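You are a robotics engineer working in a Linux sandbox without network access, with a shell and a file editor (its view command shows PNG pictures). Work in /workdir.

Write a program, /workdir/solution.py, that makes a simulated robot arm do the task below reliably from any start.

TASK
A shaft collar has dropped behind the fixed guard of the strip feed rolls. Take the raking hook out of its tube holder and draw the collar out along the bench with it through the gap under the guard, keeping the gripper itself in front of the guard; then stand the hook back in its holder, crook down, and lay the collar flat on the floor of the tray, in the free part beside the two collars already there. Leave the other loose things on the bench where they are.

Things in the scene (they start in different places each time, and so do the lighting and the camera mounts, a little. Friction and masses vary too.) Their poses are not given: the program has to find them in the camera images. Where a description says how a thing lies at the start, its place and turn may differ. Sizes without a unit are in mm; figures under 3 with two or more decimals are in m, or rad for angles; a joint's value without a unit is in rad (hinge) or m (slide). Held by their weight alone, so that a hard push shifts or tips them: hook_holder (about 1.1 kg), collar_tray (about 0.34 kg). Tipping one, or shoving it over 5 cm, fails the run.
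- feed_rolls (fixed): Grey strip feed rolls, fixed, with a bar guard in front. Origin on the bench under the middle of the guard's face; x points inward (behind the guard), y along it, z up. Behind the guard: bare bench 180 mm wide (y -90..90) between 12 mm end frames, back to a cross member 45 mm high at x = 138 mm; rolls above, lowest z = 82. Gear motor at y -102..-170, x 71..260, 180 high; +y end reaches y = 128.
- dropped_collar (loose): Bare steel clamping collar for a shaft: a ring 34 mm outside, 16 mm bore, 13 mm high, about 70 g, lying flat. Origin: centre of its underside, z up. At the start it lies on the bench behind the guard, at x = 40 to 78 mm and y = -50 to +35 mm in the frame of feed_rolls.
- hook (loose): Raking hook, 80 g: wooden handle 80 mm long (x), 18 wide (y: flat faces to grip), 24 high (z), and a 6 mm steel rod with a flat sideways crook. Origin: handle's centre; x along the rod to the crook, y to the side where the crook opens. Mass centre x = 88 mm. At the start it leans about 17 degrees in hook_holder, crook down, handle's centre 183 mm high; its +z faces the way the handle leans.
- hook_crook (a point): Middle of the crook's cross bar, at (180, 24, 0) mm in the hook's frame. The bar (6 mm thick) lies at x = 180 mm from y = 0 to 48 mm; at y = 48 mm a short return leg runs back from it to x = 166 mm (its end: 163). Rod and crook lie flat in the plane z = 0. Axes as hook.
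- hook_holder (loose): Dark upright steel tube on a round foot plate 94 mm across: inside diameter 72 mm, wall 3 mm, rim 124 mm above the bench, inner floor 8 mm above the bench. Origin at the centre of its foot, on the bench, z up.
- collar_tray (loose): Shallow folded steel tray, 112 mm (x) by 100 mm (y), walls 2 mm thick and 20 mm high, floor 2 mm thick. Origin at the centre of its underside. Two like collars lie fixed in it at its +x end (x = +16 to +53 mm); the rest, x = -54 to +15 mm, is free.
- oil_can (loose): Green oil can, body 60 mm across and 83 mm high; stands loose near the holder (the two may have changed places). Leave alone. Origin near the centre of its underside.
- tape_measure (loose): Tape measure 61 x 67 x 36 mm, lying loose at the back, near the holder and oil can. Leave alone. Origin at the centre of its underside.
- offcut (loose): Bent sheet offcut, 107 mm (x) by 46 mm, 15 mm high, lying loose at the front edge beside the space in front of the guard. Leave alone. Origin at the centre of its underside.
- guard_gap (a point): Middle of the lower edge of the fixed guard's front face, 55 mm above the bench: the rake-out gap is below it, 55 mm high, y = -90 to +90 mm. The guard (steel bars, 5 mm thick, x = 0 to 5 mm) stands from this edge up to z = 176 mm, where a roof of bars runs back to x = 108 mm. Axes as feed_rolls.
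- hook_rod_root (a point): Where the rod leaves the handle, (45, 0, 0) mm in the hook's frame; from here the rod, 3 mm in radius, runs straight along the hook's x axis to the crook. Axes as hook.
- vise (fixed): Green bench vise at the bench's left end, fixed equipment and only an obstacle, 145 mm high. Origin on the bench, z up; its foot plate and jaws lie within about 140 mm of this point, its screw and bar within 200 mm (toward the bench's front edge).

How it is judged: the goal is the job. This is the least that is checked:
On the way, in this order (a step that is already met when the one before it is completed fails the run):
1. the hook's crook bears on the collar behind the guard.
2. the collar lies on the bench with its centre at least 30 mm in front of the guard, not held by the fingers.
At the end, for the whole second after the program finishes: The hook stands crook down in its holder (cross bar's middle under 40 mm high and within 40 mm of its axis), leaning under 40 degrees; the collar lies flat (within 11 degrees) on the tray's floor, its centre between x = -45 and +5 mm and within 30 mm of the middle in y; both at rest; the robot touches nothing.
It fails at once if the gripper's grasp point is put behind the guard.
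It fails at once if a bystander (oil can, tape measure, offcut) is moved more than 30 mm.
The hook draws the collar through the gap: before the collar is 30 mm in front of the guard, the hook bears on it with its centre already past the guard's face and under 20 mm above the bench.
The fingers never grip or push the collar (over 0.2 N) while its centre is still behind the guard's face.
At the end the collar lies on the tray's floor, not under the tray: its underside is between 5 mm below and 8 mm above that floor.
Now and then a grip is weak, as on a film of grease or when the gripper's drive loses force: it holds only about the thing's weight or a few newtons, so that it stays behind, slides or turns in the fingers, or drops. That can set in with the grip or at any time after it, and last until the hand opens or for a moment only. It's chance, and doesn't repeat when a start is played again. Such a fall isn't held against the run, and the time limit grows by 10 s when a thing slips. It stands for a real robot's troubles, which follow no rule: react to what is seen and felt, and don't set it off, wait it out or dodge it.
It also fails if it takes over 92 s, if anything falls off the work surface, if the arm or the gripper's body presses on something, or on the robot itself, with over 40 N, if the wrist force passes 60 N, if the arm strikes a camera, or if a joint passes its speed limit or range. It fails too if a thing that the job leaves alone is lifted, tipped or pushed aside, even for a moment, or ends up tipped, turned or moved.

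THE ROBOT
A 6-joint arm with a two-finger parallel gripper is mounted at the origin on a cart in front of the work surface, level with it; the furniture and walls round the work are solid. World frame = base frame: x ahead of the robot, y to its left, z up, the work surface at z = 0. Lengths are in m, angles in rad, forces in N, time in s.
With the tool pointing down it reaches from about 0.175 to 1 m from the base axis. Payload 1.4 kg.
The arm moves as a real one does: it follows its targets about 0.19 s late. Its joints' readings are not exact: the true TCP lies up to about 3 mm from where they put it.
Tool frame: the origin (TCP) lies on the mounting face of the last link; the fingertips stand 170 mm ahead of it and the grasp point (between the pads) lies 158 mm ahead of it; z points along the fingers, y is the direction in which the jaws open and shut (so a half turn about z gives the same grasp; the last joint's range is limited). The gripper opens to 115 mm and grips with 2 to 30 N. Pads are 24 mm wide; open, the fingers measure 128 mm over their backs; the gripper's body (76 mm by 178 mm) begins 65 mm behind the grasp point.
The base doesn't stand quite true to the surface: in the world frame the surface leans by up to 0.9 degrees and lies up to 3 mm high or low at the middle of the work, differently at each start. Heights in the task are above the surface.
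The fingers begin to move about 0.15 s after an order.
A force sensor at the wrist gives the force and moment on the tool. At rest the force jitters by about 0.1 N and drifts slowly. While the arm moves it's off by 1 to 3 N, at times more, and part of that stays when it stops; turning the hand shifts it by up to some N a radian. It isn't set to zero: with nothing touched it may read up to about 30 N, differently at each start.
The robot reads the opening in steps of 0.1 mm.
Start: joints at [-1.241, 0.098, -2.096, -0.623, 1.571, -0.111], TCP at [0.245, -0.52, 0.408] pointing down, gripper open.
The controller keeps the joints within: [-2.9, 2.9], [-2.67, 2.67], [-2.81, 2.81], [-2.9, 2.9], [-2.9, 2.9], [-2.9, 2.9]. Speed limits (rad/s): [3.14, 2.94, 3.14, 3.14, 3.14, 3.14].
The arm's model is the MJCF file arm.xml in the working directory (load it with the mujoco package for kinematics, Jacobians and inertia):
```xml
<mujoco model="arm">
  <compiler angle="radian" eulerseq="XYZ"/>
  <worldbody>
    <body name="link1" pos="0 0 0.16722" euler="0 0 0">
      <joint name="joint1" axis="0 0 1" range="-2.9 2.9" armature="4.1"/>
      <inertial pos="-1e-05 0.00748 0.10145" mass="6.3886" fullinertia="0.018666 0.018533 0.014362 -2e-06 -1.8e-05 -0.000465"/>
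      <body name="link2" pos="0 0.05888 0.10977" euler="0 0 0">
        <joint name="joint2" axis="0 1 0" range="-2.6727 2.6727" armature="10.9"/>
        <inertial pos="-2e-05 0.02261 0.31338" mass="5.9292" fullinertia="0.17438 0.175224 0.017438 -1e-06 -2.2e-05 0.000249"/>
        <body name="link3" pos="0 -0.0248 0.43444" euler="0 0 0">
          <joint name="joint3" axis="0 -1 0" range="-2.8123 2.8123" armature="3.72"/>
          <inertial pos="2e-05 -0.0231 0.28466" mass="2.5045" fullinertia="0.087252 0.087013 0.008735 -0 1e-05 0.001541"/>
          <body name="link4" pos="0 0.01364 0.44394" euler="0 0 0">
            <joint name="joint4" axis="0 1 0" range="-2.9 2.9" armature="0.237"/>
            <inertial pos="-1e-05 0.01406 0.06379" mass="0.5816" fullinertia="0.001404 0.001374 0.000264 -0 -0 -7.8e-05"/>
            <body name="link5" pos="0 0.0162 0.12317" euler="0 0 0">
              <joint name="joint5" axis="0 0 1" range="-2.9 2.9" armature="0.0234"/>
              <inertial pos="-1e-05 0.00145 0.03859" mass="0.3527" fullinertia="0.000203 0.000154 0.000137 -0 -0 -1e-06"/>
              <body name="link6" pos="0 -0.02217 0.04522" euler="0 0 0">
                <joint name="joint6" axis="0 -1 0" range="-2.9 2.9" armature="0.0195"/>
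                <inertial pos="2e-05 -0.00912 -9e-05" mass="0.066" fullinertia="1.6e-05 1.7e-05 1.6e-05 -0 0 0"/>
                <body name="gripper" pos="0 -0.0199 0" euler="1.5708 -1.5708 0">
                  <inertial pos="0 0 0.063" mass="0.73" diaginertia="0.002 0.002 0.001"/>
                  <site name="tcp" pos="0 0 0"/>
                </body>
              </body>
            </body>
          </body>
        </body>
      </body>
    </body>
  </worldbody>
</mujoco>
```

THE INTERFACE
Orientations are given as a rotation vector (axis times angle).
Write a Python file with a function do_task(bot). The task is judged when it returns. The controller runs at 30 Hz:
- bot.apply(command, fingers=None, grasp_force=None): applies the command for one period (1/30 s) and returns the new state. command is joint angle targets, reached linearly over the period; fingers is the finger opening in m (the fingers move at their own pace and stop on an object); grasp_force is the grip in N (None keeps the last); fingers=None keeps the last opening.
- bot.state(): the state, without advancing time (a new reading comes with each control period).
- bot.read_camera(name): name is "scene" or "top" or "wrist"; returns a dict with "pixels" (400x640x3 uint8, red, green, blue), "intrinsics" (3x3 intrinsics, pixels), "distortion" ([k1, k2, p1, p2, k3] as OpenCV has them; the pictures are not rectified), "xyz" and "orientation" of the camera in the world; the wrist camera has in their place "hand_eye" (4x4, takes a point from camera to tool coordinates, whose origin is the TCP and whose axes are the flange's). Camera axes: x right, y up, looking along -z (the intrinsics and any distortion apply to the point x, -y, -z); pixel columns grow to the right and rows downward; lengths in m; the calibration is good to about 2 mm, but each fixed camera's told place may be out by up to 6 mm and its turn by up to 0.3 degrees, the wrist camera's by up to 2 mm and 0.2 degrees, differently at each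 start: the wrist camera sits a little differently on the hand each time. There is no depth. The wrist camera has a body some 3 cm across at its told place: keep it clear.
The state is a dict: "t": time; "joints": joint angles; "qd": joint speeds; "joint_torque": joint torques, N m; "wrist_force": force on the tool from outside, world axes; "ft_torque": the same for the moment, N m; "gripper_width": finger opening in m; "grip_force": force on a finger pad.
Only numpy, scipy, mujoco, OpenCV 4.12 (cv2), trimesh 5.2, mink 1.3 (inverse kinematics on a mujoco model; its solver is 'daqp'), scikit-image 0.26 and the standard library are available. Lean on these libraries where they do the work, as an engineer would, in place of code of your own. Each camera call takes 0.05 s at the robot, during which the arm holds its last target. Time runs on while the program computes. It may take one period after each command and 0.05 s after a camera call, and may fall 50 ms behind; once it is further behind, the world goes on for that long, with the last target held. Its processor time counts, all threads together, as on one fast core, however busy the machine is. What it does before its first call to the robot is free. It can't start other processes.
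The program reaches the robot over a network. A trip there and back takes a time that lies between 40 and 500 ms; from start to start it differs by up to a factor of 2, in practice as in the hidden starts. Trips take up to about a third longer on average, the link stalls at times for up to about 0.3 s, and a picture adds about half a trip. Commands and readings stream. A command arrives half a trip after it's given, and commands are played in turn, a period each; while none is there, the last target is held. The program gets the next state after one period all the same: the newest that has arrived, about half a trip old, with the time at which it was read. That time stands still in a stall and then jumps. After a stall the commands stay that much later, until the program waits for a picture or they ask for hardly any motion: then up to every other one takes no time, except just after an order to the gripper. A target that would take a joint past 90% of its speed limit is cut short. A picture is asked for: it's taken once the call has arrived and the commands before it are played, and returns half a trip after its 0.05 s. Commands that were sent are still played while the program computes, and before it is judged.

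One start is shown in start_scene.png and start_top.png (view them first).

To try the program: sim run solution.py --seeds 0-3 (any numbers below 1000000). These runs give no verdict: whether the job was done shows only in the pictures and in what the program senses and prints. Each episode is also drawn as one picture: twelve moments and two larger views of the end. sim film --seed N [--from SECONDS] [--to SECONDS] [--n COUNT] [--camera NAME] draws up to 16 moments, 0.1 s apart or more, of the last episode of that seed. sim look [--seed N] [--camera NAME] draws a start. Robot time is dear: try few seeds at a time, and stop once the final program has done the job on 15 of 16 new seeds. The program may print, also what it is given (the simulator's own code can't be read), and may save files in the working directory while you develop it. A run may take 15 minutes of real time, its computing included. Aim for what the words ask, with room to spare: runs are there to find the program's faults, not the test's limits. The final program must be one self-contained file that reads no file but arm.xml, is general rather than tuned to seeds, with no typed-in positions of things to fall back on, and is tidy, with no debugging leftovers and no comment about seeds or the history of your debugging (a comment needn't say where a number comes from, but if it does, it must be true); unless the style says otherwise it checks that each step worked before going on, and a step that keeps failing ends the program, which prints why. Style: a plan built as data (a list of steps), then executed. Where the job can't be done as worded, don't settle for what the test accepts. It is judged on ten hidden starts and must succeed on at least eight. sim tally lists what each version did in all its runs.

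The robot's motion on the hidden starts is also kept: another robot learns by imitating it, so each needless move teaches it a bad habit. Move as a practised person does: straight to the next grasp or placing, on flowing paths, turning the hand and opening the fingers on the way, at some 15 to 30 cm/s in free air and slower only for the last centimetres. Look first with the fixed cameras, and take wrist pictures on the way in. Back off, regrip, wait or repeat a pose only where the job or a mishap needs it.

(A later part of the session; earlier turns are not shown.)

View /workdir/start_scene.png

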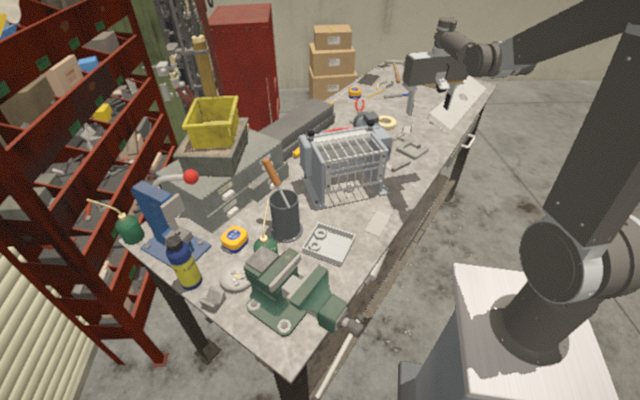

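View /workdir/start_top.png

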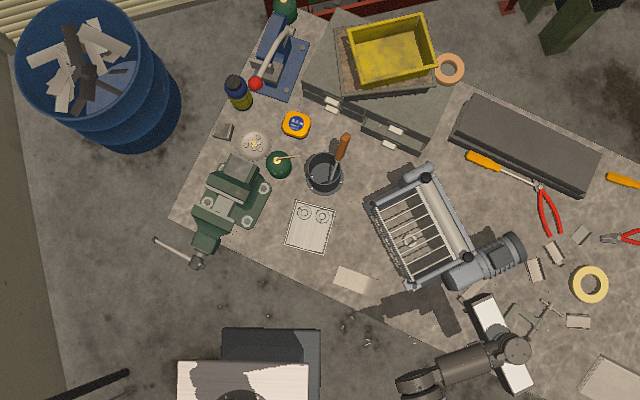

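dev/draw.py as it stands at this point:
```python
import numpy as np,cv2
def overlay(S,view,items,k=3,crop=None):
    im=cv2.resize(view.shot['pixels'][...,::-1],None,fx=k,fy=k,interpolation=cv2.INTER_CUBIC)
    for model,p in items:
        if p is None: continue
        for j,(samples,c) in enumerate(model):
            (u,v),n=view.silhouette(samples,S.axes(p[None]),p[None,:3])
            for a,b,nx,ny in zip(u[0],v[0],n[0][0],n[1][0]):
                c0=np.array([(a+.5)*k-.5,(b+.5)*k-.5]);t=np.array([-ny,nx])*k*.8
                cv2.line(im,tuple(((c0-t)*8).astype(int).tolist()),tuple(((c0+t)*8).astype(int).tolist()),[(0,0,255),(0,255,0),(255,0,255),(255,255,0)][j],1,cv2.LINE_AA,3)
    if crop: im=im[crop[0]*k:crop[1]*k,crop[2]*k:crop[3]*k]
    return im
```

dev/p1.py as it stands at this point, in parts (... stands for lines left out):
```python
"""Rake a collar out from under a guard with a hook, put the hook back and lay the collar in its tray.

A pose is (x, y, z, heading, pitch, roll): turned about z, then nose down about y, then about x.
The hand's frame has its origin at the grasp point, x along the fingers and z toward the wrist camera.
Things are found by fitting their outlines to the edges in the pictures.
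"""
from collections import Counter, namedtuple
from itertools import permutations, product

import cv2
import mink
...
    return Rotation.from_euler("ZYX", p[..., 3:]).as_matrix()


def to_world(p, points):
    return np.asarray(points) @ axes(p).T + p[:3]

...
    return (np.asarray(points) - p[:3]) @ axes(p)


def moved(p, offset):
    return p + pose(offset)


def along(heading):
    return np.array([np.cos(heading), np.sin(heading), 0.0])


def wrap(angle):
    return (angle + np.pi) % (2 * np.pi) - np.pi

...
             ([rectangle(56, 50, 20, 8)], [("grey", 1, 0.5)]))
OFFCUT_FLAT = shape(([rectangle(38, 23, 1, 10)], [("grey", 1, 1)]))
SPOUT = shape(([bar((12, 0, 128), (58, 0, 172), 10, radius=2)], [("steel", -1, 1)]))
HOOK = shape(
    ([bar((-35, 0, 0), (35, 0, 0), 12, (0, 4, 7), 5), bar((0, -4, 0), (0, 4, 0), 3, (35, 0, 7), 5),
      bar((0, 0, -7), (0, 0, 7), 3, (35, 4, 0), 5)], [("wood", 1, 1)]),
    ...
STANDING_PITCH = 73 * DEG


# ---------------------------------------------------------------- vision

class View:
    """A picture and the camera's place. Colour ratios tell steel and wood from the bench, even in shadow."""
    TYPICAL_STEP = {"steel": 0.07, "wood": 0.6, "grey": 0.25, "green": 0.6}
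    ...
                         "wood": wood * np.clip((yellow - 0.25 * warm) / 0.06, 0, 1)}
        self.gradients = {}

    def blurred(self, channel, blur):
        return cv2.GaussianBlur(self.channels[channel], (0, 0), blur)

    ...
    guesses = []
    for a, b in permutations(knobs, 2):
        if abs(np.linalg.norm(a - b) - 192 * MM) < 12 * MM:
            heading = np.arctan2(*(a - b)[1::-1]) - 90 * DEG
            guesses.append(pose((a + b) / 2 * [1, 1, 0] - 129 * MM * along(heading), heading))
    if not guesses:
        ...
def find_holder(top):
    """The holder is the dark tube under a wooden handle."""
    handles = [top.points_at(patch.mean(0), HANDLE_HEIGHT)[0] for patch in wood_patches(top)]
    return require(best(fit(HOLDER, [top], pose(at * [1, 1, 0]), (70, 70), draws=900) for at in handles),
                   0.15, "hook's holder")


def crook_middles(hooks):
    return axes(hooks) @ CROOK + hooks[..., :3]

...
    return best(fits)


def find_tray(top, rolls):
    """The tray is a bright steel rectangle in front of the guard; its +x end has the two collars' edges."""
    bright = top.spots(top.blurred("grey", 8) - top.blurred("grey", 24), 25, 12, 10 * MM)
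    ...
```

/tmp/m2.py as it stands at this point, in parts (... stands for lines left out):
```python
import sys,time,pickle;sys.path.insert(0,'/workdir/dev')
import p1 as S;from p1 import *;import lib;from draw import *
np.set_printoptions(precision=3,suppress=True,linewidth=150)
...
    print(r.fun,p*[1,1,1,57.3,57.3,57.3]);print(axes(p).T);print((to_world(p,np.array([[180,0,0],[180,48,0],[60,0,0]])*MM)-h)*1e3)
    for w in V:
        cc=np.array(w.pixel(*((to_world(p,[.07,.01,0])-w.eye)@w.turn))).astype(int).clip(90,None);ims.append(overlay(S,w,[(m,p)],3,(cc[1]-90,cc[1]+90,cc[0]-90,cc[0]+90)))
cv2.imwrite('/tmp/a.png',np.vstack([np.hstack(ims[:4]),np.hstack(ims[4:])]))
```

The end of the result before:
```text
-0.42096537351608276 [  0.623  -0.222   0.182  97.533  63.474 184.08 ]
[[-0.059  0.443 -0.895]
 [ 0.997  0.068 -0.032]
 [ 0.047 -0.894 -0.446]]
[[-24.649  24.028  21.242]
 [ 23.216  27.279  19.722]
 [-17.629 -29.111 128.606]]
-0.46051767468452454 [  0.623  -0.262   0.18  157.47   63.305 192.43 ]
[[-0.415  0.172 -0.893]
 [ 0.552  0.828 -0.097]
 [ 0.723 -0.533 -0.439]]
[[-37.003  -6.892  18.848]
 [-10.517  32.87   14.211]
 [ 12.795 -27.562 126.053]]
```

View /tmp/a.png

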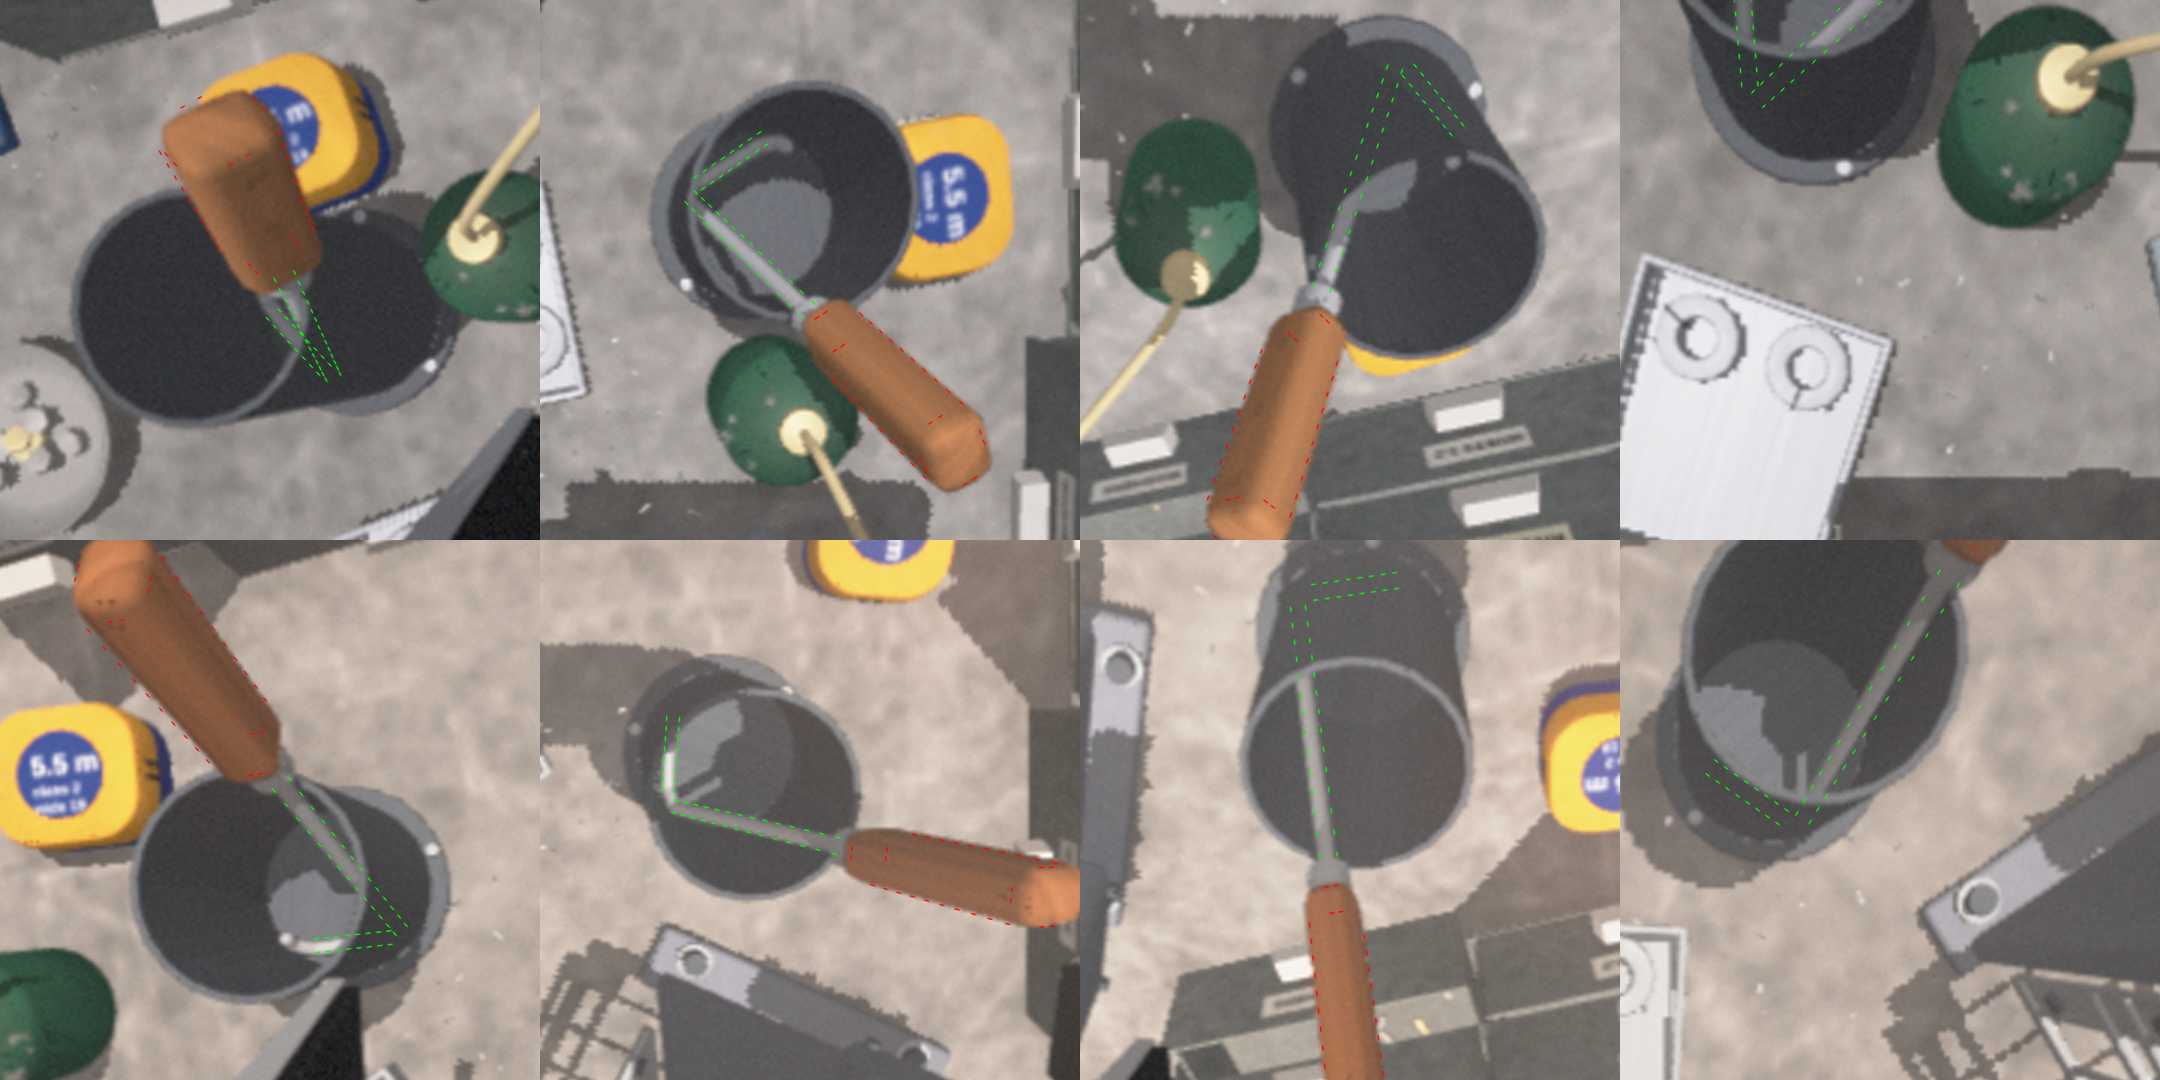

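```bash
cd /workdir; python - <<'E'
s=open('dev/p1.py').read()
def rep(a,b):
    global s
    assert a in s,a
    s=s.replace(a,b)
def between(a,b,new):
    global s
    i=s.index(a);j=s.index(b,i);s=s[:i]+new+s[j:]
rep("A pose is (x, y, z, heading, pitch, roll): turned about z, then nose down about y, then about x.","A pose is (x, y, z, heading, pitch, tilt): turned about z, tilted about x, then pitched nose down about y.")
rep("from collections import Counter, namedtuple\n","from collections import Counter, namedtuple\nfrom copy import copy\n")
between("def pose(","def to_world",'''def pose(xyz, heading=0.0, pitch=0.0, tilt=0.0):
    return np.array([*xyz, heading, pitch, tilt], float)


def axes(p):
    return Rotation.from_euler("ZXY", p[..., [3, 5, 4]]).as_matrix()


def pose_of(xyz, turn):
    return pose(xyz, *Rotation.from_matrix(turn).as_euler("ZXY")[[0, 2, 1]])


''')
rep('''def moved(p, offset):
    return p + pose(offset)
''','''def backed(p, distance):
    """The pose drawn back along its own x axis."""
    return p - pose(distance * axes(p)[:, 0])
''')
rep('''def wrap(angle):''','''def bearing(vector):
    return np.arctan2(vector[1], vector[0])


def wrap(angle):''')
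between("HOOK = shape(","\n\n# ---------------------------------------------------------------- vision",'''HANDLE_OUTLINE = [bar((-32, 0, 0), (26, 0, 0), 10, (0, 4, 7), 4.3), bar((33, -3, 0), (33, 3, 0), 3, (0, 0, 6), 2),
                  bar((-35, -3, 0), (-35, 3, 0), 2, (0, 0, 6), 5), bar((-35, 0, -4), (-35, 0, 4), 2, (0, 3, 0), 5)]
STANDING_HOOK = shape((HANDLE_OUTLINE, [("wood", 1, 1)]),
                      ([bar((50, 0, 0), (130, 0, 0), 10, radius=3)], [("grey", 1, 1)]))
# The hook is flat, so turned over it is its own mirror image: side 1 opens to its left, -1 to its right.
HOOK = {side: shape((HANDLE_OUTLINE, [("wood", 1, 1)]),
                    ([bar((50, 0, 0), (175, 0, 0), 12, radius=3), bar((180, 6 * side, 0), (180, 42 * side, 0), 9, radius=3),
                      bar((175, 48 * side, 0), (165, 48 * side, 0), 3, radius=3)],
                     [("steel", 1, 0.6), ("grey", 0, 0.5)])) for side in (1, -1)}
Hook = namedtuple("Hook", "pose side standing")
HANDLE_HEIGHT = 178 * MM
RIM_HEIGHT = 124 * MM


def crook(side):
    """The middle of the cross bar in the hook's frame."""
    return np.array([180, 24 * side, 0]) * MM
''')
rep('''    def blurred(self''','''    def relative_to(self, frame):
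        """The same view with the camera's place given in another frame."""
        view = copy(self)
        view.eye, view.turn = to_local(frame, self.eye), axes(frame).T @ self.turn
        return view

    def blurred(self''')
rep("np.arctan2(*(a - b)[1::-1])","bearing(a - b)")
rep('draws=900) for at in handles),\n                   0.15','draws=900) for at in handles),\n                   0.1')
between("def crook_middles","def find_tray",'''def in_tube(holder, side):
    """A fit's penalty for hook poses that do not rest on the holder's floor and inside its wall."""
    def penalty(hooks):
        turns, handle = axes(hooks), hooks[:, :3] - holder[:3]
        rod = turns[:, :, 0]
        corner = handle + 180 * MM * rod
        leg = corner + side * 48 * MM * turns[:, :, 1]
        at_rim = handle + rod * (RIM_HEIGHT - handle[:, 2:]) / rod[:, 2:]
        excess = [np.hypot(p[:, 0], p[:, 1]) - 37 * MM for p in (corner, leg, at_rim)]
        excess.append(np.abs(np.minimum(corner[:, 2], leg[:, 2]) - 13 * MM) - 4 * MM)
        return 10 * np.maximum(excess, 0).sum(0)
    return penalty


def find_standing_hook(view, holder, sides):
    fits = []
    for patch, side in product(wood_patches(view), sides):
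        handle = view.points_at(patch.mean(0), holder[2] + HANDLE_HEIGHT)[0]
        inward = (holder - pose(handle))[:2]
        if np.linalg.norm(inward) < 85 * MM:
            guess = pose(handle, bearing(inward) - 22 * DEG * side, 70 * DEG)
            found, quality = fit(STANDING_HOOK, [view], guess, (10, 10, 7, 30, 10), penalty=in_tube(holder, side))
            fits.append((Hook(found, side, True), quality))
    return best(fits)


def find_lying_hook(view, bench):
    fits = []
    for patch in wood_patches(view):
        points = view.points_at(patch, bench + 16 * MM)
        length = np.linalg.eigh(np.cov(points[:, :2].T))[1][:, 1]
        for turn, side in product((0, np.pi), (1, -1)):
            guess = pose(points.mean(0), bearing(length) + turn, 3 * DEG)
            found, quality = fit(HOOK[side], [view], guess, (15, 15, 6, 15, 5))
            fits.append((Hook(found, side, False), quality))
    return best(fits)


''')
open('dev/p1.py','w').write(s)
E
cat > dev/p2.py <<'E'


# ---------------------------------------------------------------- clearance (sizes in mm)

def lattice(*spans, step=12):
    """Points that fill a box given as (low, high) along each axis."""
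    ticks = [np.linspace(low, high, int(np.ceil((high - low) / step)) + 1) for low, high in spans]
    return np.stack(np.meshgrid(*ticks), -1).reshape(-1, 3) * MM


def rings(*levels):
    return np.vstack([circle(r, z, 20)[:, :3] for r, z in levels])


SOLIDS = {
    "rolls": np.vstack([lattice((0, 0), (-96, 96), (55, 176), step=20),
                        lattice((0, 150), (-102, 102), (176, 176), step=20),
                        lattice((0, 160), (110, 110), (20, 176), step=25),
                        lattice((0, 0), (-102, -102), (0, 176), step=20),
                        lattice((-18, 10), (92, 120), (10, 10)), lattice((-18, 10), (-120, -92), (10, 10)),
                        lattice((71, 260), (-170, -102), (180, 180), step=30),
                        lattice((129, 129), (-96, 96), (200, 200), step=24)]),
    "holder": rings((47, 8), (39, 40), (39, 65), (39, 85), (39, 105), (39, 124)),
    "tray": np.vstack([rectangle(55, 49, 20, 14)[:, :3], rectangle(55, 49, 8, 14)[:, :3],
                       lattice((16, 46), (-42, 42), (14, 14), step=8)]),
    "offcut": lattice((-69, 69), (-23, 23), (12, 12), step=9),  # its bent end may be on either side
    "can": np.vstack([rings((30, 20), (30, 50), (28, 75), (10, 95)), line((0, 0, 110), (66, 0, 180), 10)[:, :3]]),
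}
STANDING_HANDLE = lattice((-40, 56), (-9, 9), (-12, 12), step=20)


def hand_boxes(opening):
    """The hand as boxes (centre, half size) in its own frame; the bulky parts are padded."""
    half = opening / 2 / MM
    fingers = [((-6, s * (half + 4), 0), (18, 4, 12)) for s in (1, -1)]
    roots = [((-45, s * (half + 10), 0), (21, 10, 14)) for s in (1, -1)]
    bulk = [((-112, 0, 0), (53, 95, 44)), ((-138, 20, 67), (23, 23, 23)), ((-195, 0, 0), (45, 45, 45))]
    return np.array(fingers + roots + bulk) * MM


def boxes_round(points, half_size):
    return np.array([(p, np.full(3, half_size)) for p in points])


def clearance(boxes, poses, points):
    """The least distance from boxes carried at each pose to the obstacle points; negative inside."""
    poses = np.atleast_2d(poses)
    local = (axes(poses).transpose(0, 2, 1) @ (points.T - poses[:, :3, None])).astype(np.float32)
    return np.min([(np.abs(local - centre[:, None]) - half[:, None]).max(1).min(1)
                   for centre, half in boxes.astype(np.float32)], 0)


# ---------------------------------------------------------------- the arm

PERIOD = 1 / 30
FAST, NEAR, CREEP = 0.28, 0.09, 0.02  # m/s
TURN_RATE = 1.8  # rad/s
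BUMP_FORCE = 22.0
TOOL_IN_HAND = np.array([[0, 0, 1, -0.158], [0, -1, 0, 0], [1, 0, 0, 0], [0, 0, 0, 1.0]])


def tool_at(hand):
    place = np.eye(4)
    place[:3, :3], place[:3, 3] = axes(hand), hand[:3]
    return place @ TOOL_IN_HAND


def within_wrist_turn(hand):
    """The same pose with its heading counted within half a turn of the arm's direction."""
    arm = bearing(tool_at(hand)[:3, 3]) - 4 * DEG
    return pose(hand[:3], arm + wrap(hand[3] - arm), *hand[4:])


class Arm:
    """Smooth straight-line motion of the hand, watched for bumps and for a lost grip."""

    def __init__(self, bot):
        self.bot = bot
        model = mujoco.MjModel.from_xml_path("arm.xml")
        self.solver, self.measured = mink.Configuration(model), mink.Configuration(model)
        self.task, self.limits = mink.FrameTask("tcp", "site", 1.0, 0.3), [mink.ConfigurationLimit(model)]
        self.state = bot.state()
        self.joints = np.array(self.state["joints"])
        self.target = self.hand()
        self.opening = self.state["gripper_width"]
        self.orders = {}
        self.held_width = None

    def hand(self):
        """The hand's pose by the joint readings."""
        self.measured.update(self.state["joints"])
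        place = self.measured.get_transform_frame_to_world("tcp", "site").as_matrix() @ np.linalg.inv(TOOL_IN_HAND)
        return pose_of(place[:3, 3], place[:3, :3])

    def solve(self, hand, seed, rounds):
        self.solver.update(seed)
        self.task.set_target(mink.SE3.from_matrix(tool_at(hand)))
        for _ in range(rounds):
            self.solver.integrate_inplace(
                mink.solve_ik(self.solver, [self.task], 1.0, "daqp", 1e-5, limits=self.limits), 1.0)
        return self.solver.q

    def reaches(self, *hands):
        """Whether the poses leave room to the joints' limits, the bench and the arm's own base."""
        for hand in hands:
            arm = bearing(hand)
            joints = self.solve(hand, [arm, 0.3, -2.1, -0.9, 1.57, np.clip(arm - hand[3], -2.8, 2.8)], 8)
            wrist = self.solver.get_transform_frame_to_world("link4", "body").translation()
            if (np.linalg.norm(self.task.compute_error(self.solver)) > 2 * MM or wrist[2] < 55 * MM
                    or np.hypot(*wrist[:2]) < 0.17 or np.any(np.abs(joints) > [2.8, 2.6, 2.73, 2.8, 2.8, 2.86])):
                return False
        return True

    def wrench(self):
        """Force and moment in the hand's axes, in which the sensor's offset is nearly constant."""
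        return np.array([self.state["wrist_force"], self.state["ft_torque"]]) @ axes(self.hand())

    def set_fingers(self, opening, force=None):
        """Order the fingers with the next command."""
        self.orders = {"fingers": opening, "grasp_force": force}
        if opening > 0:
            self.opening, self.held_width = opening, None

    def tick(self):
        self.state = self.bot.apply(self.joints, **self.orders)
        self.orders = {}
        if self.held_width and self.state["gripper_width"] < 0.7 * self.held_width:
            self.held_width = None
            raise Mishap("it slipped out of the fingers")

    def move(self, *legs, until=None):
        """Go through (pose, speed) legs with rounded corners. Returns True if `until` ended it early."""
        corners = np.array([self.target] + [hand for hand, _ in legs])
        steps = np.diff(corners, axis=0)
        times = np.cumsum(np.r_[0, np.maximum(np.linalg.norm(steps[:, :3], axis=1) / [speed for _, speed in legs],
                                              np.linalg.norm(steps[:, 3:], axis=1) / TURN_RATE) + 1e-6])
        window = np.hanning(15)
        clock = np.arange(-5, times[-1] / PERIOD + 7) * PERIOD
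        path = convolve1d([np.interp(clock, times, values) for values in corners.T], window / window.sum(),
                          mode="nearest").T
        rest = self.wrench()[0]
        for index, hand in enumerate(path):
            self.target, self.joints = hand, self.solve(hand, self.joints, 2)
            self.tick()
            if rest is not None and np.linalg.norm(self.wrench()[0] - rest) > BUMP_FORCE:
                for self.target in path[max(index - 20, 0):index][::-1]:
                    self.joints = self.solve(self.target, self.joints, 2)
                    self.tick()
                raise Mishap("the hand bumped into something")
            if until and until():
                return True
        return False

    def settle(self):
        """Let the arm catch up with its target."""
        for _ in range(25):
            self.tick()
            if np.abs(self.state["qd"]).max() < 0.03 and np.abs(self.state["joints"] - self.joints).max() < 0.01:
                return

    def look(self):
        self.settle()
        shot = self.bot.read_camera("wrist")
        self.state = self.bot.state()
        return View(shot, tool_at(self.hand()))

    def grip(self, force, widths, what):
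        self.set_fingers(0.0, force)
        readings = []
        while len(readings) < 60 and (len(readings) < 8 or np.ptp(readings[-3:]) > 0.3 * MM
                                      or readings[-1] > self.opening - 3 * MM):
            self.tick()
            readings.append(self.state["gripper_width"])
        if not widths[0] < readings[-1] < widths[1]:
            self.release(self.opening)
            raise Mishap(f"the fingers closed to {readings[-1] / MM:.0f} mm, not on the {what}")
        self.opening, self.held_width = readings[-1], min(readings[-1], np.mean(widths))

    def release(self, opening):
        self.set_fingers(opening)
        for _ in range(30):
            self.tick()
            if self.state["gripper_width"] > opening - 8 * MM:
                return

    def touch_down(self, deepest, felt):
        """Creep toward a pose until the change of the wrench is `felt`. Returns the hand's pose at the touch."""
        self.settle()
        readings = []
        for _ in range(3):
            self.tick()
            readings.append(self.wrench())
        rest = np.mean(readings, 0)
        if self.move((deepest, CREEP), until=lambda: felt(self.wrench() - rest)):
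            return self.hand()
        self.settle()
        return self.hand() if felt(self.wrench() - rest) else None


# ---------------------------------------------------------------- the job

HOOK_ANGLE = 42 * DEG  # between the fingers and the rod: keeps the hand off the bench and the crook in view
HOOK_OPENING, HOOK_FORCE = 50 * MM, 25.0
COLLAR_OPENING, COLLAR_FORCE = 54 * MM, 15.0
SEAT = 20 * MM  # from the cross bar's axis to the centre of a collar that bears on it


class Job:
    """What is known about the bench, and the steps that change it."""

    def __init__(self, bot):
        self.bot, self.arm = bot, Arm(bot)
        self.things, self.green = {}, None
        self.hook = None  # as last seen, while it is not in the hand
        self.in_hand = None  # the hook in the hand's frame
        self.collar, self.collar_views = None, []
        self.overview = None
        self.collar_grip = None  # the hand's pose relative to the collar it holds
        self.grip_sound = self.collar_out = self.hook_home = self.collar_home = False

    # ------------------------------------------------------------ shared

    @property
    def holding(self):
        return self.arm.held_width is not None

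    def obstacles(self, without=()):
        points = [to_world(place, SOLIDS[name]) for name, place in self.things.items() if name not in without]
        if self.hook and self.hook.standing and "hook" not in without:
            points.append(to_world(self.hook.pose, STANDING_HANDLE))
        return np.vstack(points + [self.green])

    def carried_boxes(self):
        boxes = hand_boxes(self.arm.opening)
        if self.holding and self.in_hand:
            points = [(x * MM, 0, 0) for x in range(40, 181, 20)] + [crook(self.in_hand.side) * [1, k, 1] for k in (1, 2)]
            return np.vstack([boxes, boxes_round(to_world(self.in_hand.pose, points), 8 * MM)])
        return boxes

    def route(self, goal, start=None):
        """Legs to the goal: straight if that is clear, else over the lowest arch that is."""
        start = self.arm.target if start is None else start
        boxes, points = self.carried_boxes(), self.obstacles()
        wanted = min(20 * MM, 0.9 * clearance(boxes, [start, goal], points).min() - 2 * MM)
        options = [[]]
        for rise, lead in product(np.arange(1, 8) * 35 * MM, (0.25, 0.0)):
            vias = [start + share * (goal - start) for share in (lead, 1 - lead)]
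            options.append([pose((*via[:2], max(via[2], (start[2] + goal[2]) / 2 + rise)), *via[3:]) for via in vias])
        roomiest = (None, -np.inf)
        for vias in options:
            corners = [start, *vias, goal]
            samples = np.vstack([np.linspace(a, b, 5 if vias else 12)[1:] for a, b in zip(corners, corners[1:])])
            roomiest = best([roomiest, (vias, clearance(boxes, samples, points).min())])
            if roomiest[1] >= wanted:
                break
        return [(hand, FAST) for hand in [*roomiest[0], goal]]

    def choose(self, options, merits, poses_of, what):
        """The option of most merit whose poses the arm can reach."""
        for index in np.argsort(-np.array(merits))[:60]:
            if self.arm.reaches(*poses_of(options[index])):
                return options[index]
        raise Mishap(f"the arm cannot reach a pose to {what}")

    def hand_for_crook(self, point, heading, pitch):
        """The hand's pose that puts the held crook's middle at a point, with the rod at a heading and pitch."""
        hand = pose(point, heading, pitch - self.in_hand.pose[4])
        return hand - pose(axes(hand) @ to_world(self.in_hand.pose, crook(self.in_hand.side)))

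    def check_hook_in_hand(self, view):
        """Measure how the hook sits in the fingers, and whether that is still a grip to rake with."""
        view, before = view.relative_to(self.arm.hand()), self.in_hand.pose
        model = HOOK[self.in_hand.side]
        found = fit(model, [view], before, (9, 3, 9, 1.5, 7, 4), 4.0, 700)
        if found[1] < 0.3:
            turned = [pose((0, 0, 0), 0, angle * DEG) for angle in range(-60, 61, 12)]
            found = best([found, fit(model, [view], turned, (25, 2, 20, 0, 8), 6.0, 3000)])
        self.in_hand = self.in_hand._replace(pose=found[0])
        slide = to_local(found[0], np.zeros(3))
        self.grip_sound = found[1] > 0.3 and 28 * DEG < -found[0][4] < 62 * DEG and abs(slide[0]) < 25 * MM

    def find_hook(self, views, sides=(1, -1)):
        bench = self.things["rolls"][2]
        found = best(find_standing_hook(view, self.things["holder"], sides) for view in views)
        if found[1] < 0.3:
            found = best([found] + [find_lying_hook(view, bench) for view in views])
        self.hook = require(found, 0.2, "hook")

    # ------------------------------------------------------------ steps

    def survey(self):
        """Find everything with the fixed cameras."""
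        top, scene = (View(self.bot.read_camera(name)) for name in ("top", "scene"))
        rolls, holder = find_rolls(top), find_holder(top)
        tray = find_tray(top, rolls)
        self.hook = require(find_standing_hook(top, holder, [-1]), 0.2, "hook")
        self.green = green_things(top, scene, tray)
        found = {"rolls": rolls, "holder": holder, "tray": tray,
                 "offcut": find_offcut(top, rolls, tray), "can": find_spout(top, holder)}
        self.things = {name: place for name, place in found.items() if place is not None}

    def look_behind_guard(self):
        """On the way to the hook, look down through the guard's roof."""
        rough = self.things["rolls"]
        heading = rough[3] + 40 * DEG
        self.arm.move(*self.route(pose(to_world(rough, (-20 * MM, 45 * MM, 0.27)), heading, 76 * DEG)))
        view = self.arm.look()
        rolls = require(fit(ROLLS, [view], rough, (16, 16, 7, 2.5), draws=800), 0.15, "guard")
        middle = pose(to_world(rolls, (59 * MM, -7 * MM, 0)))
        self.collar = require(fit(COLLAR, [view], middle, (55, 55), draws=1500), 0.25, "collar")
        shift = pose(rolls[:3] - rough[:3])  # the top camera's error
        self.things = {name: place + shift for name, place in self.things.items()} | {"rolls": rolls}
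        self.green = self.green + shift[:3]
        self.hook = self.hook._replace(pose=self.hook.pose + shift)
        self.overview = view

    def look_for_hook(self):
        """After a slip: rise, and look from above at where the hook was let go."""
        self.in_hand = None
        self.arm.set_fingers(0.1)
        here = self.arm.target
        lift = here + pose(60 * MM * UP)
        above = within_wrist_turn(pose((*here[:2], max(lift[2], 0.27)), here[3], 80 * DEG))
        self.arm.move((lift, FAST), *self.route(above, lift))
        self.find_hook([self.arm.look(), View(self.bot.read_camera("top"))])

    def hook_grasp(self):
        """Hand pose on the handle. Where the last joint's range forbids a square grip, the pads turn the hook."""
        hook = self.hook
        angles = [HOOK_ANGLE] if hook.standing else np.array([48, 54, 60]) * DEG
        options, merits = [], []
        for angle, twist in product(angles, np.arange(-20, 21, 2.5) * DEG):
            turn = axes(hook.pose) @ axes(pose((0, 0, 0), 0, angle, twist))
            point = hook.pose[:3] if hook.standing else hook.pose[:3] + 8 * MM * UP
            options.append((within_wrist_turn(pose_of(point, turn)), angle))
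            merits.append(-abs(twist) - 0.3 * angle - 0.01 * abs(options[-1][0][3] - self.things["rolls"][3]))
        return self.choose(options, merits, lambda o: (o[0], backed(o[0], 65 * MM)), "grip the hook")

    def take_hook(self):
        arm, hook = self.arm, self.hook
        arm.set_fingers(HOOK_OPENING + 10 * MM)
        arm.move(*self.route(backed(self.hook_grasp()[0], 65 * MM)))
        view = arm.look()
        self.hook = None
        if hook.standing:
            views = [self.overview, view] if self.hook_untouched else [view]
            holder = require(fit(HOLDER, [self.overview, view], self.things["holder"], (8, 8)), 0.08, "holder")
            self.things["holder"] = holder
            found = fit(STANDING_HOOK, views, hook.pose, (10, 10, 7, 12, 6, 3), 4.0, 700, in_tube(holder, hook.side))
        else:
            found = fit(HOOK[hook.side], [view], hook.pose, (14, 14, 4, 5, 3), 4.0, 900)
        self.hook, self.hook_untouched = hook._replace(pose=require(found, 0.2, "hook's handle")), False
        hand, angle = self.hook_grasp()
        hand[3] = arm.target[3] + wrap(hand[3] - arm.target[3])
        arm.set_fingers(HOOK_OPENING)
        arm.move((backed(hand, 25 * MM), 2 * NEAR), (hand, NEAR))
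        arm.settle()
        centre, self.hook = to_local(hand, self.hook.pose[:3]), None
        arm.grip(HOOK_FORCE, (15 * MM, 26 * MM), "handle")
        self.in_hand = Hook(pose(centre * [1, 0, 1], 0, -angle), hook.side, hook.standing)
        self.grip_sound, self.hook_home = True, False

    def lift_legs(self):
        """Legs that free a hook that has just been gripped."""
        here = self.arm.target
        if not self.in_hand.standing:
            return []
        self.in_hand = self.in_hand._replace(standing=False)
        floor, turn = self.things["holder"][:3], np.sign(self.things["rolls"][3] - here[3])
        return [(self.hand_for_crook(floor + ahead * along(here[3]) + height * UP, here[3] + turn * swing, 74 * DEG), speed)
                for ahead, height, swing, speed in ((10 * MM, 45 * MM, 4 * DEG, NEAR), (0, 160 * MM, 15 * DEG, 0.2))]

    def rake_poses(self, heading, outlet):
        """Hand poses of the stroke: at the gap, above the spot behind the collar, down there, and drawn out."""
        rolls, ahead = self.things["rolls"], along(heading)
        behind = self.collar[:3] + 38 * MM * ahead - 2 * MM * self.in_hand.side * along(heading + 90 * DEG)
        depth = to_local(rolls, behind)[0]
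        behind = behind - max(depth - 124 * MM, 0) * ahead
        gap = behind - (depth + 25 * MM) * ahead
        return [self.hand_for_crook(point + height * MM * UP, heading, pitch * DEG) for point, height, pitch in (
            (gap, 30, 9), (behind, 26, 7), (behind, 3, 14), (self.collar[:3] + SEAT * ahead, 3, 15),
            (outlet + SEAT * ahead, 3, 24))]

    def plan_stroke(self):
        """The heading and the outlet spot that leave most room for raking and, later, for picking."""
        rolls, points = self.things["rolls"], self.obstacles()
        low = self.obstacles(without=["rolls"])
        options, merits = [], []
        for x, y in product((-70, -85), range(-20, 51, 10)):
            outlet = to_world(rolls, (x * MM, y * MM, 0))
            track = np.linspace(self.collar, pose(outlet), 5)[2:] + pose((0, 0, 0), rolls[3])
            room = min(clearance(boxes_round([5 * MM * UP], 27 * MM), track, low).min(),
                       clearance(hand_boxes(COLLAR_OPENING), collar_grasp(outlet, rolls[3], 78 * DEG), points)[0])
            options.append(outlet)
            merits.append(min(room, 18 * MM) - 0.03 * np.linalg.norm(outlet - self.collar[:3]))
        strokes, rooms = [], []
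        for index, turn in product(np.argsort(merits)[-4:], np.arange(-15, 21, 5) * DEG):
            strokes.append((rolls[3] + turn, options[index]))
            room = clearance(hand_boxes(self.arm.opening), self.rake_poses(*strokes[-1]), points).min()
            rooms.append(merits[index] + min(room, 15 * MM) - 0.005 * abs(turn))
        return self.choose(strokes, rooms, lambda stroke: self.rake_poses(*stroke), "rake")

    def rake(self):
        arm, rolls = self.arm, self.things["rolls"]
        heading, outlet = self.stroke = self.plan_stroke()
        gap = to_world(self.rake_poses(heading, outlet)[0], to_world(self.in_hand.pose, crook(self.in_hand.side)))
        ready = self.hand_for_crook(gap - 25 * MM * along(heading) + 85 * MM * UP, heading, 30 * DEG)
        lift = self.lift_legs()
        arm.move(*lift, *self.route(ready, lift[-1][0] if lift else None))
        self.check_hook_in_hand(arm.look())
        if not self.grip_sound:
            raise Mishap("the hook has shifted in the fingers")
        gap, above, down, seated, out = self.rake_poses(heading, outlet)
        arm.move((gap + pose(10 * MM * UP - 15 * MM * along(heading)), FAST), (gap, 0.15), (above, 0.15),
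                 (down + 0.4 * (above - down), NEAR))
        touch = arm.touch_down(down - 0.35 * (above - down), lambda change: change[1, 1] < -0.1)
        level = pose((arm.target - down)[2] * UP, 0, (arm.target - down)[4])
        print("touch", touch is not None and (touch - down), arm.target - down)
        arm.move((seated + level, 0.06), (out + level, 0.11))
        clear = out + pose(8 * MM * along(heading) + 50 * MM * UP)
        arm.move((out + level + pose(6 * MM * along(heading) + 8 * MM * UP), NEAR), (clear, FAST))
        view = arm.look()
        self.check_hook_in_hand(view)
        found = fit(COLLAR, [view], pose(outlet), (20, 20))
        if found[1] < 0.3:
            middle = pose(to_world(rolls, (20 * MM, 0, 0)))
            found = fit(COLLAR, [view], middle, (110, 110), 4.0, 4000)
        self.collar, self.collar_views = require(found, 0.2, "collar"), [view]
        self.collar_out = to_local(rolls, self.collar[:3])[0] < -50 * MM
        if not self.collar_out:
            raise Mishap("the collar did not come out with the hook")

    def stow_poses(self, heading, pitch):
        """Hand poses with the crook over the holder, in its mouth, and just above its floor."""
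        floor = self.things["holder"][:3]
        reach = 50 * MM * np.cos(pitch) * along(heading)
        return [self.hand_for_crook(point, heading, pitch) for point in (
            floor + 165 * MM * UP, floor + 95 * MM * UP, floor + reach + 14 * MM * UP)]

    def stow_hook(self):
        arm, holder = self.arm, self.things["holder"]
        points, pitch = self.obstacles(without=["holder"]), 75 * DEG
        headings, merits = bearing(holder) + np.r_[-160:-39:10, 40:161:10] * DEG, []
        for heading in headings:
            leaning = pose(holder[:3] + 20 * MM * along(heading) + 11 * MM * UP, heading, 63 * DEG)
            rod = [np.array([x * MM, 0, 0]) - crook(self.in_hand.side) for x in range(-30, 51, 20)]
            room = min(clearance(boxes_round(rod, 12 * MM), leaning, points)[0],
                       clearance(self.carried_boxes(), self.stow_poses(heading, pitch), points).min())
            merits.append(min(room, 25 * MM) - 0.004 * abs(heading - arm.target[3]))
        heading = self.choose(headings, merits, lambda h: self.stow_poses(h, pitch), "stand the hook in its holder")
        lift = self.lift_legs()
        arm.move(*lift, *self.route(self.stow_poses(heading, pitch)[0], lift[-1][0] if lift else None))
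        view = arm.look()
        self.check_hook_in_hand(view)
        self.things["holder"] = require(fit(HOLDER, [view], holder, (10, 10)), 0.08, "holder")
        over, mouth, down = self.stow_poses(heading, pitch)
        arm.move((over - pose(15 * MM * UP), NEAR), (mouth, 0.15), (down + pose(20 * MM * UP), 0.15), (down, 0.05))
        arm.settle()
        arm.release(HOOK_OPENING)
        self.hook = Hook(pose(to_world(down, self.in_hand.pose[:3]), heading, 66 * DEG), self.in_hand.side, True)
        self.in_hand = None

    def collar_pick_pose(self):
        options = [within_wrist_turn(collar_grasp(self.collar[:3], heading, pitch)) for heading, pitch in product(
            self.things["rolls"][3] + np.arange(-180, 180, 15) * DEG, np.array([90, 78]) * DEG)]
        room = clearance(hand_boxes(COLLAR_OPENING), options, self.obstacles())
        merits = np.minimum(room, 15 * MM) - 0.002 * np.abs(np.array(options)[:, 3] - self.things["rolls"][3])
        return self.choose(options, merits, lambda hand: (hand, backed(hand, 70 * MM)), "grip the collar")

    def check_hook_stands(self):
        """Withdraw from the holder toward the next grip, and see from the top camera that the hook stands."""
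        clear = backed(self.arm.target, 70 * MM)
        if self.collar_out:
            self.arm.set_fingers(COLLAR_OPENING)
            self.arm.move((clear, 0.2), *self.route(backed(self.collar_pick_pose(), 70 * MM), clear))
            view = View(self.bot.read_camera("top"))
        else:
            self.arm.move((clear + pose(20 * MM * UP), 0.2))
            view = self.arm.look()
        side, self.hook = self.hook.side, None
        self.find_hook([view], [side])
        self.hook_home = self.hook.standing
        if not self.hook_home:
            raise Mishap("the hook does not stand in its holder")

    def pick_collar(self):
        arm = self.arm
        hand = self.collar_pick_pose()
        arm.set_fingers(COLLAR_OPENING)
        if np.abs(backed(hand, 70 * MM) - arm.target).max() > 1 * MM:
            arm.move(*self.route(backed(hand, 70 * MM)))
        view = arm.look()
        self.collar = require(fit(COLLAR, [view], self.collar, (14, 14)), 0.2, "collar")
        print("collar z", fit(COLLAR, [view], self.collar, (5, 5, 8)), fit(COLLAR, self.collar_views + [view], self.collar, (5, 5, 8)))
        hand = collar_grasp(self.collar[:3], *hand[3:5])
        arm.move((backed(hand, 20 * MM), 2 * NEAR), (hand, 0.06))
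        arm.settle()
        arm.grip(COLLAR_FORCE, (30 * MM, 38 * MM), "collar")

    def collar_place_pose(self, pitch):
        tray = self.things["tray"]
        options = [within_wrist_turn(collar_grasp(to_world(tray, (-20 * MM, y * MM, 2 * MM)), tray[3] + turn * DEG, pitch))
                   for y, turn in product((0, -10, 10), range(-180, 180, 15))]
        room = clearance(hand_boxes(COLLAR_OPENING - 8 * MM), options, self.obstacles())
        off_middle = np.abs(to_local(tray, np.array(options)[:, :3])[:, 1])
        merits = np.minimum(room, 12 * MM) - 0.002 * np.abs(np.array(options)[:, 3] - self.arm.target[3]) - 0.1 * off_middle
        return self.choose(options, merits, lambda hand: (hand, backed(hand, 50 * MM)), "lay the collar down")

    def place_collar(self):
        arm, tray = self.arm, self.things["tray"]
        hand = self.collar_place_pose(arm.target[4])
        lift = arm.target + pose(35 * MM * UP)
        arm.move((lift, 0.15), *self.route(hand + pose(40 * MM * UP), lift))
        view = arm.look()
        self.things["tray"] = require(fit(TRAY, [view], tray, (10, 10, 0, 3)), 0.15, "tray")
        hand = hand + pose(self.things["tray"][:3] - tray[:3])
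        arm.move((hand + pose(7 * MM * UP), NEAR))
        touch = arm.touch_down(hand - pose(6 * MM * UP), lambda change: change[0, 0] < -3)
        print("touch", touch is not None and touch - hand, arm.target - hand)
        arm.release(COLLAR_OPENING - 8 * MM)
        arm.move((backed(hand, 20 * MM), NEAR), (backed(hand, 70 * MM), FAST))
        view = arm.look()
        tray = self.things["tray"]
        spot = pose(to_world(tray, (-20 * MM, 0, 2 * MM)))
        self.collar = require(fit(COLLAR_IN_TRAY, [view], spot, (25, 25), draws=900), 0.2, "collar in the tray")
        print("in tray", to_local(tray, self.collar[:3]))
        self.collar_home = True


def collar_grasp(collar, heading, pitch):
    """Hand pose with the pads about a collar and the fingertips 3 mm above what it lies on."""
    height = 12 * MM * (np.sin(pitch) + abs(np.cos(pitch))) + 3 * MM
    return pose(collar + height * UP - 10 * MM * np.cos(pitch) * along(heading), heading, pitch)


COLLAR_IN_TRAY = shape((COLLAR_FACE, [("grey", 0, 1)]))
Job.hook_untouched = True
Step = namedtuple("Step", "name due action")
PLAN = [
    Step("survey the bench", lambda job: not job.things, Job.survey),
    Step("look behind the guard", lambda job: job.overview is None, Job.look_behind_guard),
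    Step("find the hook", lambda job: not job.holding and job.hook is None, Job.look_for_hook),
    Step("check the hook stands", lambda job: job.hook and job.hook.standing and not job.hook_home and not job.hook_untouched, Job.check_hook_stands),
    Step("take the hook", lambda job: not job.holding and not (job.collar_out and job.hook_home), Job.take_hook),
    Step("rake the collar out", lambda job: not job.collar_out and job.grip_sound, Job.rake),
    Step("stand the hook in its holder", lambda job: not job.hook_home, Job.stow_hook),
    Step("pick up the collar", lambda job: not job.holding and not job.collar_home, Job.pick_collar),
    Step("lay the collar in the tray", lambda job: not job.collar_home, Job.place_collar),
]
ATTEMPTS = 3


def do_task(bot):
    job, failures = Job(bot), Counter()
    while step := next((step for step in PLAN if step.due(job)), None):
        print(f"{job.arm.state['t']:5.1f} s  {step.name}")
        try:
            step.action(job)
        except Mishap as mishap:
            failures[step.name] += 1
            print(f"         failed: {mishap}")
            if failures[step.name] >= ATTEMPTS:
                print(f"Giving up: '{step.name}' failed {ATTEMPTS} times.")
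                return
    print(f"{job.arm.state['t']:5.1f} s  done")
E
cat > dev/harness.py <<'E'


# ---- development harness (not part of the solution)
import pickle as _pk, time as _time, os as _os, traceback as _tb
np.set_printoptions(precision=4, suppress=True, linewidth=170)
_REC = dict(shots=[], fits=[], log=[])
_fit, _do = fit, do_task
_names = {id(v): k for k, v in list(globals().items()) if isinstance(v, list)} | {id(v): 'HOOK%d' % k for k, v in HOOK.items()}
def fit(model, views, *a, **k):
    t = _time.process_time(); r = _fit(model, views, *a, **k)
    if VERBOSE and len(_REC['shots']) > 2: print('      fit %-14s' % _names[id(model)], np.round(r[0] * [1e3, 1e3, 1e3, 57.3, 57.3, 57.3], 1), '%.2f %.0fms' % (r[1], 1e3 * (_time.process_time() - t)))
    _REC['fits'].append((_names[id(model)], [(next(i for i, s in enumerate(_REC['shots']) if s[0] is v.shot), v.eye, v.turn) for v in views], r))
    return r
class _Bot:
    def __init__(s, bot): s.bot = bot; s.weak = False; s.force = 20; s.done = set(); s.t = 0; s.t0 = None; s.n = 0
    def state(s): return s.bot.state()
    def read_camera(s, n):
        d = s.bot.read_camera(n); _REC['shots'].append((d, s.bot.state())); return d
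    def apply(s, q, fingers=None, grasp_force=None):
        if grasp_force is not None: s.force = grasp_force
        if fingers == 0: s.n += 1; s.t0 = s.t
        elif fingers is not None:
            s.t0 = None
            if s.weak: s.weak = False; grasp_force = s.force
        if s.inject and s.t0 is not None and s.n == s.inject[0]:
            if s.t - s.t0 > s.inject[1] and 'on' not in s.done:
                s.done.add('on'); s.weak = True; grasp_force = 2; print('   INJECT', s.inject, s.t)
                if len(s.inject) > 3: fingers = s.inject[3]
            elif s.weak and s.t - s.t0 > s.inject[1] + s.inject[2]: s.weak = False; grasp_force = s.force; fingers = 0
        st = s.bot.apply(q, fingers=fingers, grasp_force=grasp_force); s.t = st['t']; _REC['log'].append((np.array(q), st)); return st
_route = Job.route
def do_task(bot):
    b = _Bot(bot); b.inject = None
    _rc = bot.read_camera
    class _P:
        apply, state = bot.apply, bot.state
        @staticmethod
        def read_camera(n):
            d = _rc(n)
            if n == 'top' and 'id' not in _REC:
                _REC['id'] = '%d_%d' % (d['xyz'][0] * 1e4, -d['xyz'][1] * 1e4); print('ID', _REC['id'])
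                b.inject = INJECT.get(_REC['id'], INJECT.get('*'))
            return d
    b.bot = _P
    try: _do(b)
    except Exception: print(_tb.format_exc())
    _pk.dump(_REC, open('data/run_%s.pkl' % _REC['id'], 'wb'))
VERBOSE = True
INJECT = {}
E
cat > dev/show.py <<'E'
import sys,pickle;sys.path.insert(0,'/workdir');sys.path.insert(0,'/workdir/dev')
import solution as S,numpy as np,cv2;from draw import overlay
R=pickle.load(open(f'/workdir/data/run_{sys.argv[1]}.pkl','rb'))
sel=[int(a) for a in sys.argv[2:]];idx=sel or range(2,len(R['shots']));k=2 if sel else 1;ims=[]
for i in idx:
    d,st=R['shots'][i];v=S.View(d,np.eye(4) if 'hand_eye' in d else None);im=cv2.resize(d['pixels'][...,::-1],None,fx=k,fy=k,interpolation=cv2.INTER_CUBIC);base=im.copy()
    for name,vs,r in R['fits']:
        for j,e,t in vs:
            if j==i:
                v.eye,v.turn=e,t;m=S.HOOK[int(name[4:])] if name[:4]=='HOOK' else getattr(S,name)
                o=overlay(S,v,[(m,r[0])],k);ch=(o!=base).any(2);im[ch]=o[ch]
    cv2.putText(im,'%d t=%.1f'%(i,st['t']),(5,20),0,.6,(0,255,255),2);ims.append(im)
n=(2 if len(ims)>1 else 1) if sel else 3
while len(ims)%n:ims.append(0*ims[0])
cv2.imwrite('/tmp/a.png',np.vstack([np.hstack(ims[i:i+n]) for i in range(0,len(ims),n)]))
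E
cat dev/p1.py dev/p2.py > solution.py; cat solution.py dev/harness.py > trial.py; sim run trial.py --seeds 0-1
```

```text
seed 0: ran (33.37 s, 1.12 s of it while the program computed)
  peaks (forces smoothed over 0.04 s; joint_speed as a share of its limit): {'wrist_N': 45.6, 'joint_speed': 0.85}
  printed:
      0.0 s  survey the bench
    ID 3861_1947
      0.0 s  look behind the guard
          fit ROLLS          [ 450.8 -340.5   -2.5  -71.1    0.     0. ] 0.41 104ms
          fit COLLAR         [ 500.2 -397.5   -2.5    0.     0.     0. ] 0.51 40ms
      2.5 s  take the hook
          fit HOLDER         [ 636.8 -168.4   -2.5    0.     0.     0. ] 0.11 80ms
          fit STANDING_HOOK  [ 624.2 -220.6  178.5   92.4   64.     3. ] 0.47 172ms
      6.5 s  rake the collar out
          fit HOOK-1         [  8.2  -1.5   0.5  -0.9 -41.7  -1.7] 0.49 132ms
    touch [ 0.001  -0.0017  0.0004 -0.0002  0.0391  0.0003] [ 0.0008 -0.0014 -0.0002  0.      0.0428  0.    ]
          fit HOOK-1         [  5.4  -1.3   1.3  -2.3 -41.7  -3.7] 0.47 120ms
          fit COLLAR         [ 436.2 -251.9   -2.5    0.     0.     0. ] 0.53 28ms
     16.7 s  stand the hook in its holder
          fit HOOK-1         [ 14.4  -2.5   0.5  -3.4 -34.7  -4.7] 0.40 132ms
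          fit HOLDER         [ 638.8 -163.    -2.5    0.     0.     0. ] 0.14 60ms
     21.6 s  check the hook stands
          fit STANDING_HOOK  [ 669.4 -144.5  182.2  -97.5   75.1    0. ] 0.65 92ms
     23.6 s  pick up the collar
          fit COLLAR         [ 434.3 -251.1   -2.5    0.     0.     0. ] 0.59 28ms
          fit COLLAR         [ 434.  -251.1   -4.7    0.     0.     0. ] 0.59 24ms
          fit COLLAR         [ 435.  -251.    -0.6    0.     0.     0. ] 0.53 36ms
    collar z (array([ 0.434 , -0.2511, -0.0047,  0.    ,  0.    ,  0.    ]), np.float64(0.5942907333374023)) (array([ 0.435 , -0.251 , -0.0006,  0.    ,  0.    ,  0.    ]), np.float64(0.5329632759094238))
     25.8 s  lay the collar in the tray
          fit TRAY           [ 488.1 -126.8   -2.5  -18.3    0.     0. ] 0.30 56ms
    touch [ 0.0002 -0.0001  0.0015  0.     -0.0009 -0.0002] [ 0.      0.     -0.0057  0.      0.      0.    ]
             failed: the hand bumped into something
     31.1 s  pick up the collar
             failed: the hand bumped into something
     31.4 s  pick up the collar
             failed: the hand bumped into something
     31.7 s  pick up the collar
             failed: the hand bumped into something
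    Giving up: 'pick up the collar' failed 3 times.
seed 1: ran (31.91 s, 1.1 s of it while the program computed)
  peaks (forces smoothed over 0.04 s; joint_speed as a share of its limit): {'wrist_N': 19.23, 'joint_speed': 0.86}
  printed:
      0.0 s  survey the bench
    ID 4033_1923
      0.0 s  look behind the guard
          fit ROLLS          [ 418.1 -356.2    0.1  -55.     0.     0. ] 0.42 104ms
          fit COLLAR         [ 434.6 -407.4    0.1    0.     0.     0. ] 0.49 40ms
      2.5 s  take the hook
          fit HOLDER         [ 584.7 -223.     0.1    0.     0.     0. ] 0.13 84ms
          fit STANDING_HOOK  [ 613.8 -264.2  182.3  157.5   69.    -2.9] 0.31 196ms
      7.0 s  rake the collar out
          fit HOOK-1         [  7.    2.3  -2.1  -1.5 -38.   -0.8] 0.40 101ms
    touch [-0.      0.0003 -0.0009  0.0009 -0.0023 -0.0015] [ 0.0005 -0.0015 -0.0004  0.      0.0414  0.    ]
          fit HOOK-1         [  7.1   2.3  -2.7  -3.  -38.   -3.2] 0.41 124ms
          fit COLLAR         [ 423.4 -267.3    0.1    0.     0.     0. ] 0.49 36ms
     16.3 s  stand the hook in its holder
          fit HOOK-1         [  4.2   2.9   0.2  -4.1 -31.5  -5.6] 0.39 132ms
          fit HOLDER         [ 586.6 -222.4    0.1    0.     0.     0. ] 0.18 56ms
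     21.6 s  check the hook stands
          fit STANDING_HOOK  [ 594.2 -165.   175.8  -80.3   65.1    0. ] 0.68 92ms
     23.6 s  pick up the collar
          fit COLLAR         [ 421.4 -268.7    0.1    0.     0.     0. ] 0.59 28ms
          fit COLLAR         [ 420.3 -268.6   -7.8    0.     0.     0. ] 0.62 24ms
          fit COLLAR         [ 421.6 -268.6   -1.7    0.     0.     0. ] 0.52 36ms
    collar z (array([ 0.4203, -0.2686, -0.0078,  0.    ,  0.    ,  0.    ]), np.float64(0.6238630414009094)) (array([ 0.4216, -0.2686, -0.0017,  0.    ,  0.    ,  0.    ]), np.float64(0.5192952156066895))
     25.7 s  lay the collar in the tray
          fit TRAY           [ 457.1 -134.6    0.1   -2.8    0.     0. ] 0.28 48ms
    touch [ 0.0001 -0.      0.0001  0.     -0.0006 -0.0001] [ 0.      0.     -0.0042  0.      0.      0.    ]
          fit COLLAR_IN_TRAY [ 412.5 -115.7    2.1    0.     0.     0. ] 0.41 36ms
    in tray [-0.0455  0.0167  0.002 ]
     30.6 s  done
seed 0 drawn, picture: /workdir/pics/film_12_0.png
seed 1 drawn, picture: /workdir/pics/film_12_1.png
2 run
```

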